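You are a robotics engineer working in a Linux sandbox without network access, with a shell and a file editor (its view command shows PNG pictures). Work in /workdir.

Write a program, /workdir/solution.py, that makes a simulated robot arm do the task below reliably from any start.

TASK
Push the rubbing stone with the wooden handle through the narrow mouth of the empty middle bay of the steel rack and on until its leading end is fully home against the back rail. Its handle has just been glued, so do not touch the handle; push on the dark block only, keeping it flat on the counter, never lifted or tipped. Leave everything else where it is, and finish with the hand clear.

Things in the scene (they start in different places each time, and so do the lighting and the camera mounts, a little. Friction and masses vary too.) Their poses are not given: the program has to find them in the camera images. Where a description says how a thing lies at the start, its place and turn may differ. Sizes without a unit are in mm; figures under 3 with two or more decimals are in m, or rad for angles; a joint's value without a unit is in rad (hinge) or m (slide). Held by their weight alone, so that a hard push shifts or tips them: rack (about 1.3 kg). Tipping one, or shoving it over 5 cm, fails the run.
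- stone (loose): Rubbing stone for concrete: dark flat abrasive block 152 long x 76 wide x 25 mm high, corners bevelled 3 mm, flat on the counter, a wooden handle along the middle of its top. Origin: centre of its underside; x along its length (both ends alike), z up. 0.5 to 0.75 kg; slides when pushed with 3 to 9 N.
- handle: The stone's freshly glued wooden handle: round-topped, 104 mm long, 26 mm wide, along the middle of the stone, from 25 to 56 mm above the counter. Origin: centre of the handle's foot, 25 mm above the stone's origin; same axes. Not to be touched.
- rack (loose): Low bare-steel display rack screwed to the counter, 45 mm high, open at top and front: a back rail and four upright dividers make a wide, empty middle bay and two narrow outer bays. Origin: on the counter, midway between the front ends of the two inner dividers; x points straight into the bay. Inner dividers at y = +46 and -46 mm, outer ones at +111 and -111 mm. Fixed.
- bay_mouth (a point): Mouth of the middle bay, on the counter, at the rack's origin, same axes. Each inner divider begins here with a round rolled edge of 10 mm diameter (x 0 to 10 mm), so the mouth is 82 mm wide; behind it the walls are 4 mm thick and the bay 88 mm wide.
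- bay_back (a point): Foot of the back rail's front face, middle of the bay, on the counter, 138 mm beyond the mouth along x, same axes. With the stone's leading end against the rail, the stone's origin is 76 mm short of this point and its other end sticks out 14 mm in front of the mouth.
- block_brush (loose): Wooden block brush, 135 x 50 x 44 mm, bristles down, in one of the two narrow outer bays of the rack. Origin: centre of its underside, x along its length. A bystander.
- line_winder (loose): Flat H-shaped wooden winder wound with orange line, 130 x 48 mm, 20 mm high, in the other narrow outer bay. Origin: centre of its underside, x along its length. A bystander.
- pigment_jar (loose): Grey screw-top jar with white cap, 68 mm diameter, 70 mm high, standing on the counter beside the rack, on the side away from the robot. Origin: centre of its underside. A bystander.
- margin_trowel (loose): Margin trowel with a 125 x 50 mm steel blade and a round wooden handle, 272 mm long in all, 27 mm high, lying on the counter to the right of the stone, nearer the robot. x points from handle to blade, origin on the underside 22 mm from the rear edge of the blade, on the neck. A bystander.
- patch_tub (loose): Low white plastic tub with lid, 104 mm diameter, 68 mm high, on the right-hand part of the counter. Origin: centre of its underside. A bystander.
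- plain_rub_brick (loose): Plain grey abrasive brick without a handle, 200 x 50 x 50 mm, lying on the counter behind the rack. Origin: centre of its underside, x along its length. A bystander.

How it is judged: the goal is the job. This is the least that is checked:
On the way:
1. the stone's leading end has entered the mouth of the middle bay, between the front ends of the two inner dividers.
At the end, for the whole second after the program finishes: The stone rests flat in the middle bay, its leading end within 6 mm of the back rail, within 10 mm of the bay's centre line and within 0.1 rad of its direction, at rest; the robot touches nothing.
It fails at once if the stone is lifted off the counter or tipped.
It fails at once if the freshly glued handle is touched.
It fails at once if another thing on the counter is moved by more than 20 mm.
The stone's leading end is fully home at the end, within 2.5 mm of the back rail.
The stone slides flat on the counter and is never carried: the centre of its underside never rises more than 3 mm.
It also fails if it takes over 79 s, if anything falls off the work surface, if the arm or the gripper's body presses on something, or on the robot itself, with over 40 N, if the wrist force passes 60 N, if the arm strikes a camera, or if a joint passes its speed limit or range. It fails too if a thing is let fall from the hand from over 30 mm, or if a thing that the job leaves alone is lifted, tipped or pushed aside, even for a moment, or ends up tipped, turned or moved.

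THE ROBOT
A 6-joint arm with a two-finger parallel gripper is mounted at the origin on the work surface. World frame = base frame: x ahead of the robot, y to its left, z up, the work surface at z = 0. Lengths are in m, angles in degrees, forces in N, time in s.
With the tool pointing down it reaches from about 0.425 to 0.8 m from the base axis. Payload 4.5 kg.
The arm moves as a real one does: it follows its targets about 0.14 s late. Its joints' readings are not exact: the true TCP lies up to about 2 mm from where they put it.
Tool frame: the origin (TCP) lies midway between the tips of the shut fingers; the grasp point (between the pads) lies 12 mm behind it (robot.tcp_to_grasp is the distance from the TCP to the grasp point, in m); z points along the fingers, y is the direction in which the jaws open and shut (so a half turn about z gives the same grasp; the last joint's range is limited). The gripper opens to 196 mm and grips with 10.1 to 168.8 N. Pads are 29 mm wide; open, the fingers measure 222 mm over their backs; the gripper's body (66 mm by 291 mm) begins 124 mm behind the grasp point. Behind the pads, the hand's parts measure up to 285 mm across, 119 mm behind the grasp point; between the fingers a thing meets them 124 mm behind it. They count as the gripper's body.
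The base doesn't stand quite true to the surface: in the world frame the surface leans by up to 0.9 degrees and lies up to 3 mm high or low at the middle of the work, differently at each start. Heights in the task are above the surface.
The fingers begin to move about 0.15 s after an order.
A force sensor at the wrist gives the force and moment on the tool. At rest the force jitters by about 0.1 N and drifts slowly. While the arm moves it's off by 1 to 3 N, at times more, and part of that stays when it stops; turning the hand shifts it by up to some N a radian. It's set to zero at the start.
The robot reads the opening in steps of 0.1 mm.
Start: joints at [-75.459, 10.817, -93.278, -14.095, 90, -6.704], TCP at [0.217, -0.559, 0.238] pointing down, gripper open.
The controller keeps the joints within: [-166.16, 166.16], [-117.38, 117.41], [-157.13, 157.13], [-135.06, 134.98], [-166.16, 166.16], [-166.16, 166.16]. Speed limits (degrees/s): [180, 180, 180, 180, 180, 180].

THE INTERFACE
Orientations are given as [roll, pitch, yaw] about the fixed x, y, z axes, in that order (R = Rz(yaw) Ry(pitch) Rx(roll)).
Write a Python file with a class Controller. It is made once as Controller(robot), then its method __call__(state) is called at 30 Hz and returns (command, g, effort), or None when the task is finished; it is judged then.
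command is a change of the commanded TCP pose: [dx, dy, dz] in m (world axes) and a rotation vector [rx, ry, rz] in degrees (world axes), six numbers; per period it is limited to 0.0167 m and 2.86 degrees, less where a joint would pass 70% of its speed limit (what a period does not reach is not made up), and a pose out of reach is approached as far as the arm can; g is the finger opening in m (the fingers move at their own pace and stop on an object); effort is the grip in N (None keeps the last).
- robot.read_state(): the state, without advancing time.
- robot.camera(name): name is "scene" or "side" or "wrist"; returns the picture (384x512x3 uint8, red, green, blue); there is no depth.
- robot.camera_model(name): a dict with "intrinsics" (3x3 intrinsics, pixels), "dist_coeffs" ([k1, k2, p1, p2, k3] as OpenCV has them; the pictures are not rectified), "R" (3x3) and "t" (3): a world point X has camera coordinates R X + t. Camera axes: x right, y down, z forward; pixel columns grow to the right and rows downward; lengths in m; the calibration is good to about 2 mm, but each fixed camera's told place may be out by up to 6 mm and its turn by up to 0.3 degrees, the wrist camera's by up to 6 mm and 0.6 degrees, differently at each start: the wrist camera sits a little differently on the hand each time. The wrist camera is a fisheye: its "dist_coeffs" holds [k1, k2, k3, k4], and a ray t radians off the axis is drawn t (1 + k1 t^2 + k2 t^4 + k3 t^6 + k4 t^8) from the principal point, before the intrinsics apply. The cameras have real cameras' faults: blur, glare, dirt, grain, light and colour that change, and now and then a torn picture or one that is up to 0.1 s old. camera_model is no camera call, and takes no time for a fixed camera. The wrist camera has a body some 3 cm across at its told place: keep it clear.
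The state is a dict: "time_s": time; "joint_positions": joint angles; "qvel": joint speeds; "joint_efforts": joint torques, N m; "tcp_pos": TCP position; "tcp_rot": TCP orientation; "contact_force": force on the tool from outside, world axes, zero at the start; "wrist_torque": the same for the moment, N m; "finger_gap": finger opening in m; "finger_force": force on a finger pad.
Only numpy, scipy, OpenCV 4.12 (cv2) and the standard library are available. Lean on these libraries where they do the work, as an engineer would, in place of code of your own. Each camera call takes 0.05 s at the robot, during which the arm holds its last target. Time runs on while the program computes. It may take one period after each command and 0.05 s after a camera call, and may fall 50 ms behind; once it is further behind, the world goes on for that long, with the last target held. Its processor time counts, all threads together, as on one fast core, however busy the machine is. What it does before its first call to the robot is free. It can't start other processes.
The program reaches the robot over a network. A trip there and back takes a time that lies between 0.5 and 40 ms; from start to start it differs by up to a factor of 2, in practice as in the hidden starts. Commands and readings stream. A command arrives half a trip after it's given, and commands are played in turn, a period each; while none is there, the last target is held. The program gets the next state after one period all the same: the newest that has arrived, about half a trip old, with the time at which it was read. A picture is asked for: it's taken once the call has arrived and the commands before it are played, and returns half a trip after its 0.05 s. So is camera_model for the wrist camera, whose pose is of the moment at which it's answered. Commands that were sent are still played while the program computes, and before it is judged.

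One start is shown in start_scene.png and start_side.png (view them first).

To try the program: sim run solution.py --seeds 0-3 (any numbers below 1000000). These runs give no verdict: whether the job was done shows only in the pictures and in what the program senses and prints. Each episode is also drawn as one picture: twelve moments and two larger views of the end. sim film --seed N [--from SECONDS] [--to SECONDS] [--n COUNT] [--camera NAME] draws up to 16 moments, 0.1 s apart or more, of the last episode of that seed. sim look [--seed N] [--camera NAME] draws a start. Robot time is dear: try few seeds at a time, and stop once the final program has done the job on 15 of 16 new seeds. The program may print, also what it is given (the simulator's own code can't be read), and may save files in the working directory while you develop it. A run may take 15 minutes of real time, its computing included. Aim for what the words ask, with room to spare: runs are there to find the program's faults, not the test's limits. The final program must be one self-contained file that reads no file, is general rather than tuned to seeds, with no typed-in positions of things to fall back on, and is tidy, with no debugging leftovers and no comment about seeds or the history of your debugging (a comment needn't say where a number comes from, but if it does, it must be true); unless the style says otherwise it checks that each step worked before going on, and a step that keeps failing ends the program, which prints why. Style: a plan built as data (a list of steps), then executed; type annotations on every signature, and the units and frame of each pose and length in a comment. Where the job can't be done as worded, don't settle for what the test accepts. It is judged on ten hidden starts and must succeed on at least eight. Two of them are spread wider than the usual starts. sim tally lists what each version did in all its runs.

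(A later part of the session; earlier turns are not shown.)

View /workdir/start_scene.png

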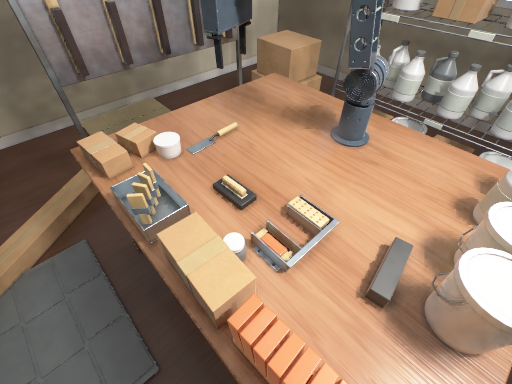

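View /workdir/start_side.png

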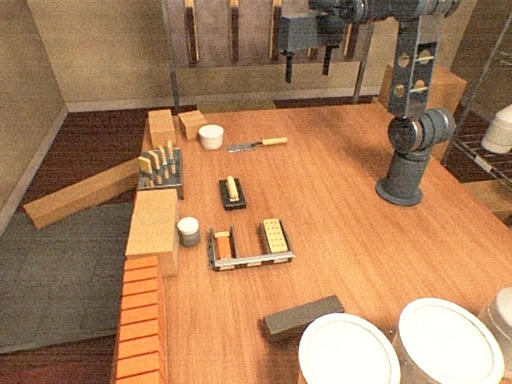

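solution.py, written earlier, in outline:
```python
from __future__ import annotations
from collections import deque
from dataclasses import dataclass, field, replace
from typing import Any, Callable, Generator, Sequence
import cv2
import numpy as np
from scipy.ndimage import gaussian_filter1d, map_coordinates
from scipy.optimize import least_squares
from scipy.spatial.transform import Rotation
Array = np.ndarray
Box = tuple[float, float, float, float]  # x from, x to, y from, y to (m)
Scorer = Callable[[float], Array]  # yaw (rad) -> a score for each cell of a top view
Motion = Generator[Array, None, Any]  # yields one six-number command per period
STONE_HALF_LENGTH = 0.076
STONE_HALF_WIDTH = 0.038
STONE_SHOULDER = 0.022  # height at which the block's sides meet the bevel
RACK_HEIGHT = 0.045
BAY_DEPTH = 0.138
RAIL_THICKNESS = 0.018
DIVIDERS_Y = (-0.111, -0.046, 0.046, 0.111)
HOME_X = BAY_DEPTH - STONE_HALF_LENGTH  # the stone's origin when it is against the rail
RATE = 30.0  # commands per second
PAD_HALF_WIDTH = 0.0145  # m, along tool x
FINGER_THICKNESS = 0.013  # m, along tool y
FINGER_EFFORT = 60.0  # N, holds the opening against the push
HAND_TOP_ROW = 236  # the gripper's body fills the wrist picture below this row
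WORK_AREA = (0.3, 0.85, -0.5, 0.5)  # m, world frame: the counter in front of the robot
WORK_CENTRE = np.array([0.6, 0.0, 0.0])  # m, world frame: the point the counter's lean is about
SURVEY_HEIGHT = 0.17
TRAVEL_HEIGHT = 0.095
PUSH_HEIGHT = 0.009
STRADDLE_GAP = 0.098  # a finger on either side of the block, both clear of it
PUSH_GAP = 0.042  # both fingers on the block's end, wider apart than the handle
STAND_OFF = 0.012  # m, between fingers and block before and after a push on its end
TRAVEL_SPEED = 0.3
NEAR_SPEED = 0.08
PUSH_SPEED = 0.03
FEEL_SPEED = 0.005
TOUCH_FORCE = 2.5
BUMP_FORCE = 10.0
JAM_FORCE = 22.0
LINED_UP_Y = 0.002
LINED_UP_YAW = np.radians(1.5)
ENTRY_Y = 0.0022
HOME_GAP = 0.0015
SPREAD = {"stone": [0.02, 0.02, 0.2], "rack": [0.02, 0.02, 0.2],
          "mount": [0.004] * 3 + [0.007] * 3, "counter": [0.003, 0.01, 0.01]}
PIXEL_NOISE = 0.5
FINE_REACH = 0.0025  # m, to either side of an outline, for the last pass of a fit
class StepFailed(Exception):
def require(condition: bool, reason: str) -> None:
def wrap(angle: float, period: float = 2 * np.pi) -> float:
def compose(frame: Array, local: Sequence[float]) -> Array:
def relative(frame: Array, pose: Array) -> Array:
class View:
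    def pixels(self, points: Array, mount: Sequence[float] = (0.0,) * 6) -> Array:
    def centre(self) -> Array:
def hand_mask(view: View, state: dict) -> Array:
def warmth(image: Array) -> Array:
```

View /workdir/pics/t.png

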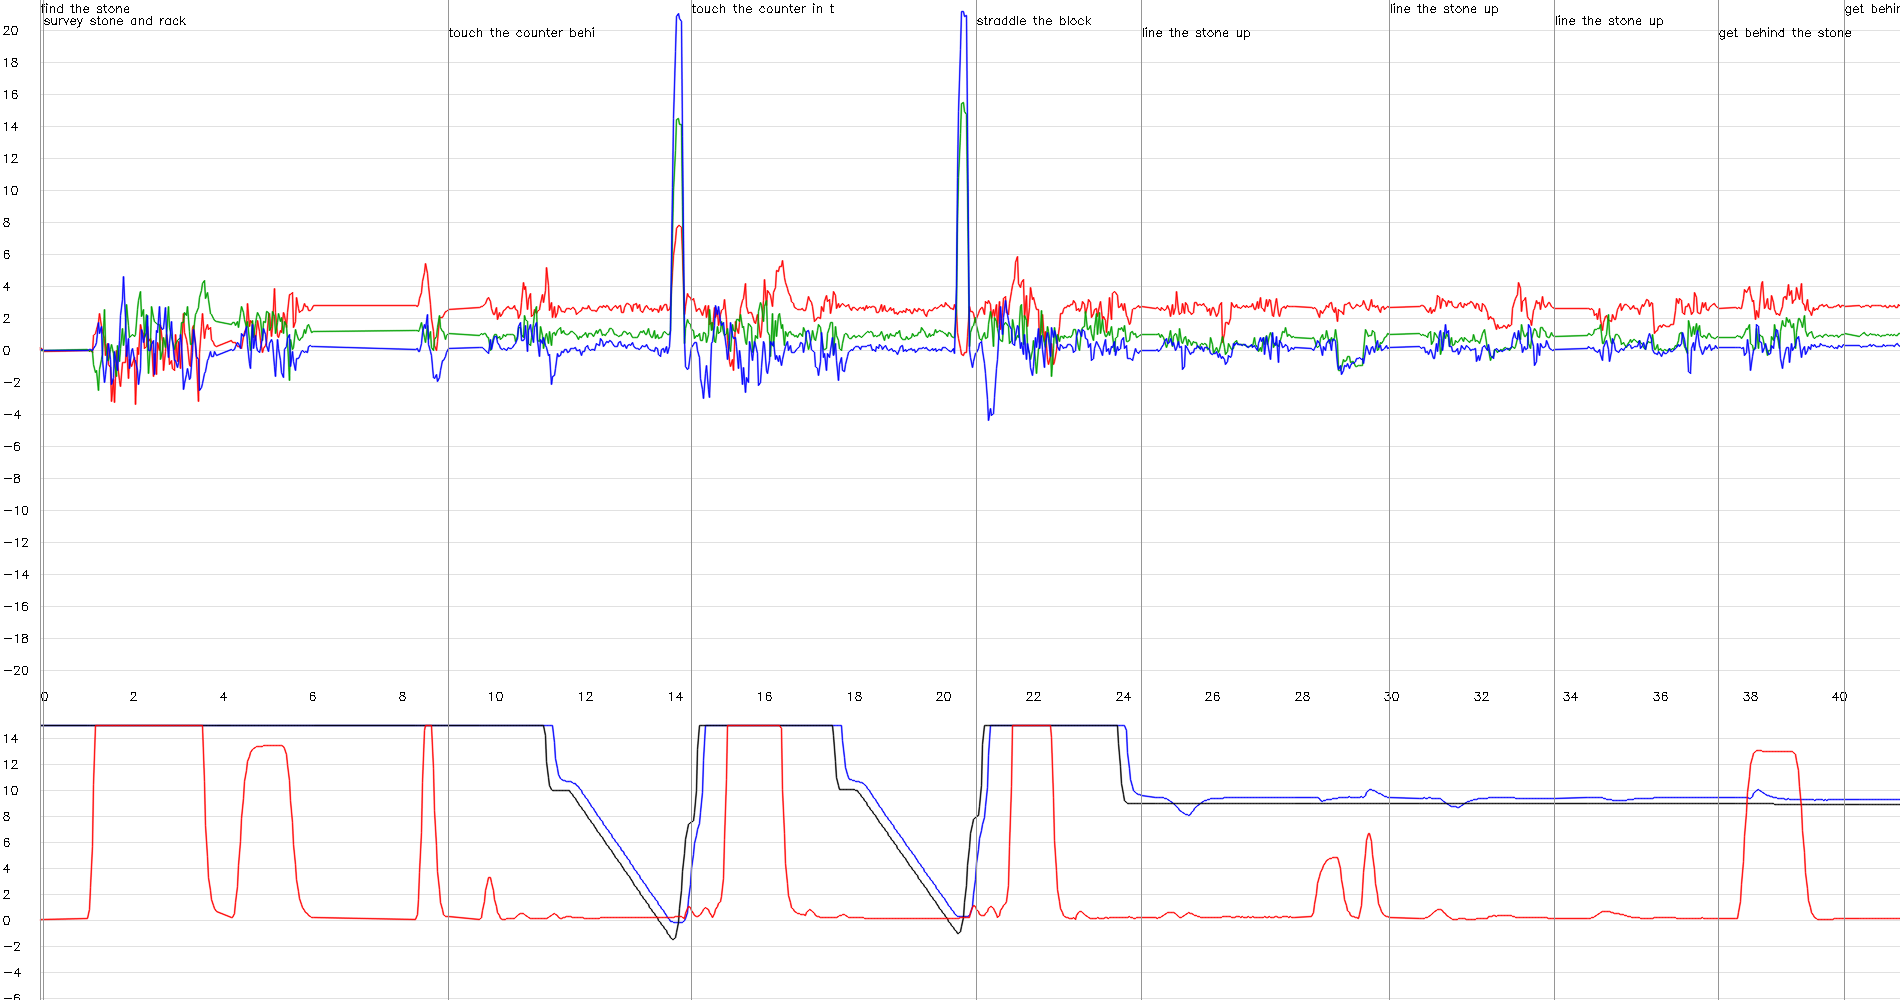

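```bash
cd /workdir; cat > dev/show.py <<'E'
import pickle,sys,glob,numpy as np,cv2
sys.path.insert(0,'.')
import solution as S
f=sys.argv[1] if sys.argv[1]!='-' else sorted(glob.glob('data/r_*'))[-1]
L=pickle.load(open(f,'rb'));ims=[]
for i in map(int,sys.argv[2:]):
  r=L['fits'][i];sc=S.Scene(**r.get('out',r['start']))
  for w in r['views']:
    v=S.View(w['img'].astype('f4'),w['m'],True,w['hid'])
    im=cv2.resize(255*(v.image/255)**.75*(1-.2*v.hidden[...,None]),None,fx=2,fy=2,interpolation=cv2.INTER_CUBIC).clip(0,255).astype('u1')
    for m in S.rack_marks(v,sc,.0025)+S.stone_marks(v,sc,.0025):
        if len(m.points):
          for p,e in zip(m.pixels,m.misfit(sc)): cv2.circle(im,tuple(np.round(p*2+.5).astype(int)),1,(0,255,0) if abs(e)<.6 else (255,0,0),-1)
    ims.append(im[:520,210:850])
while len(ims)%3: ims.append(ims[0]*0)
cv2.imwrite('pics/t.png',np.vstack([np.hstack(ims[i:i+3]) for i in range(0,len(ims),3)])[...,::-1])
E
python3 dev/show.py - 0 1 2 8
```

View /workdir/pics/t.png

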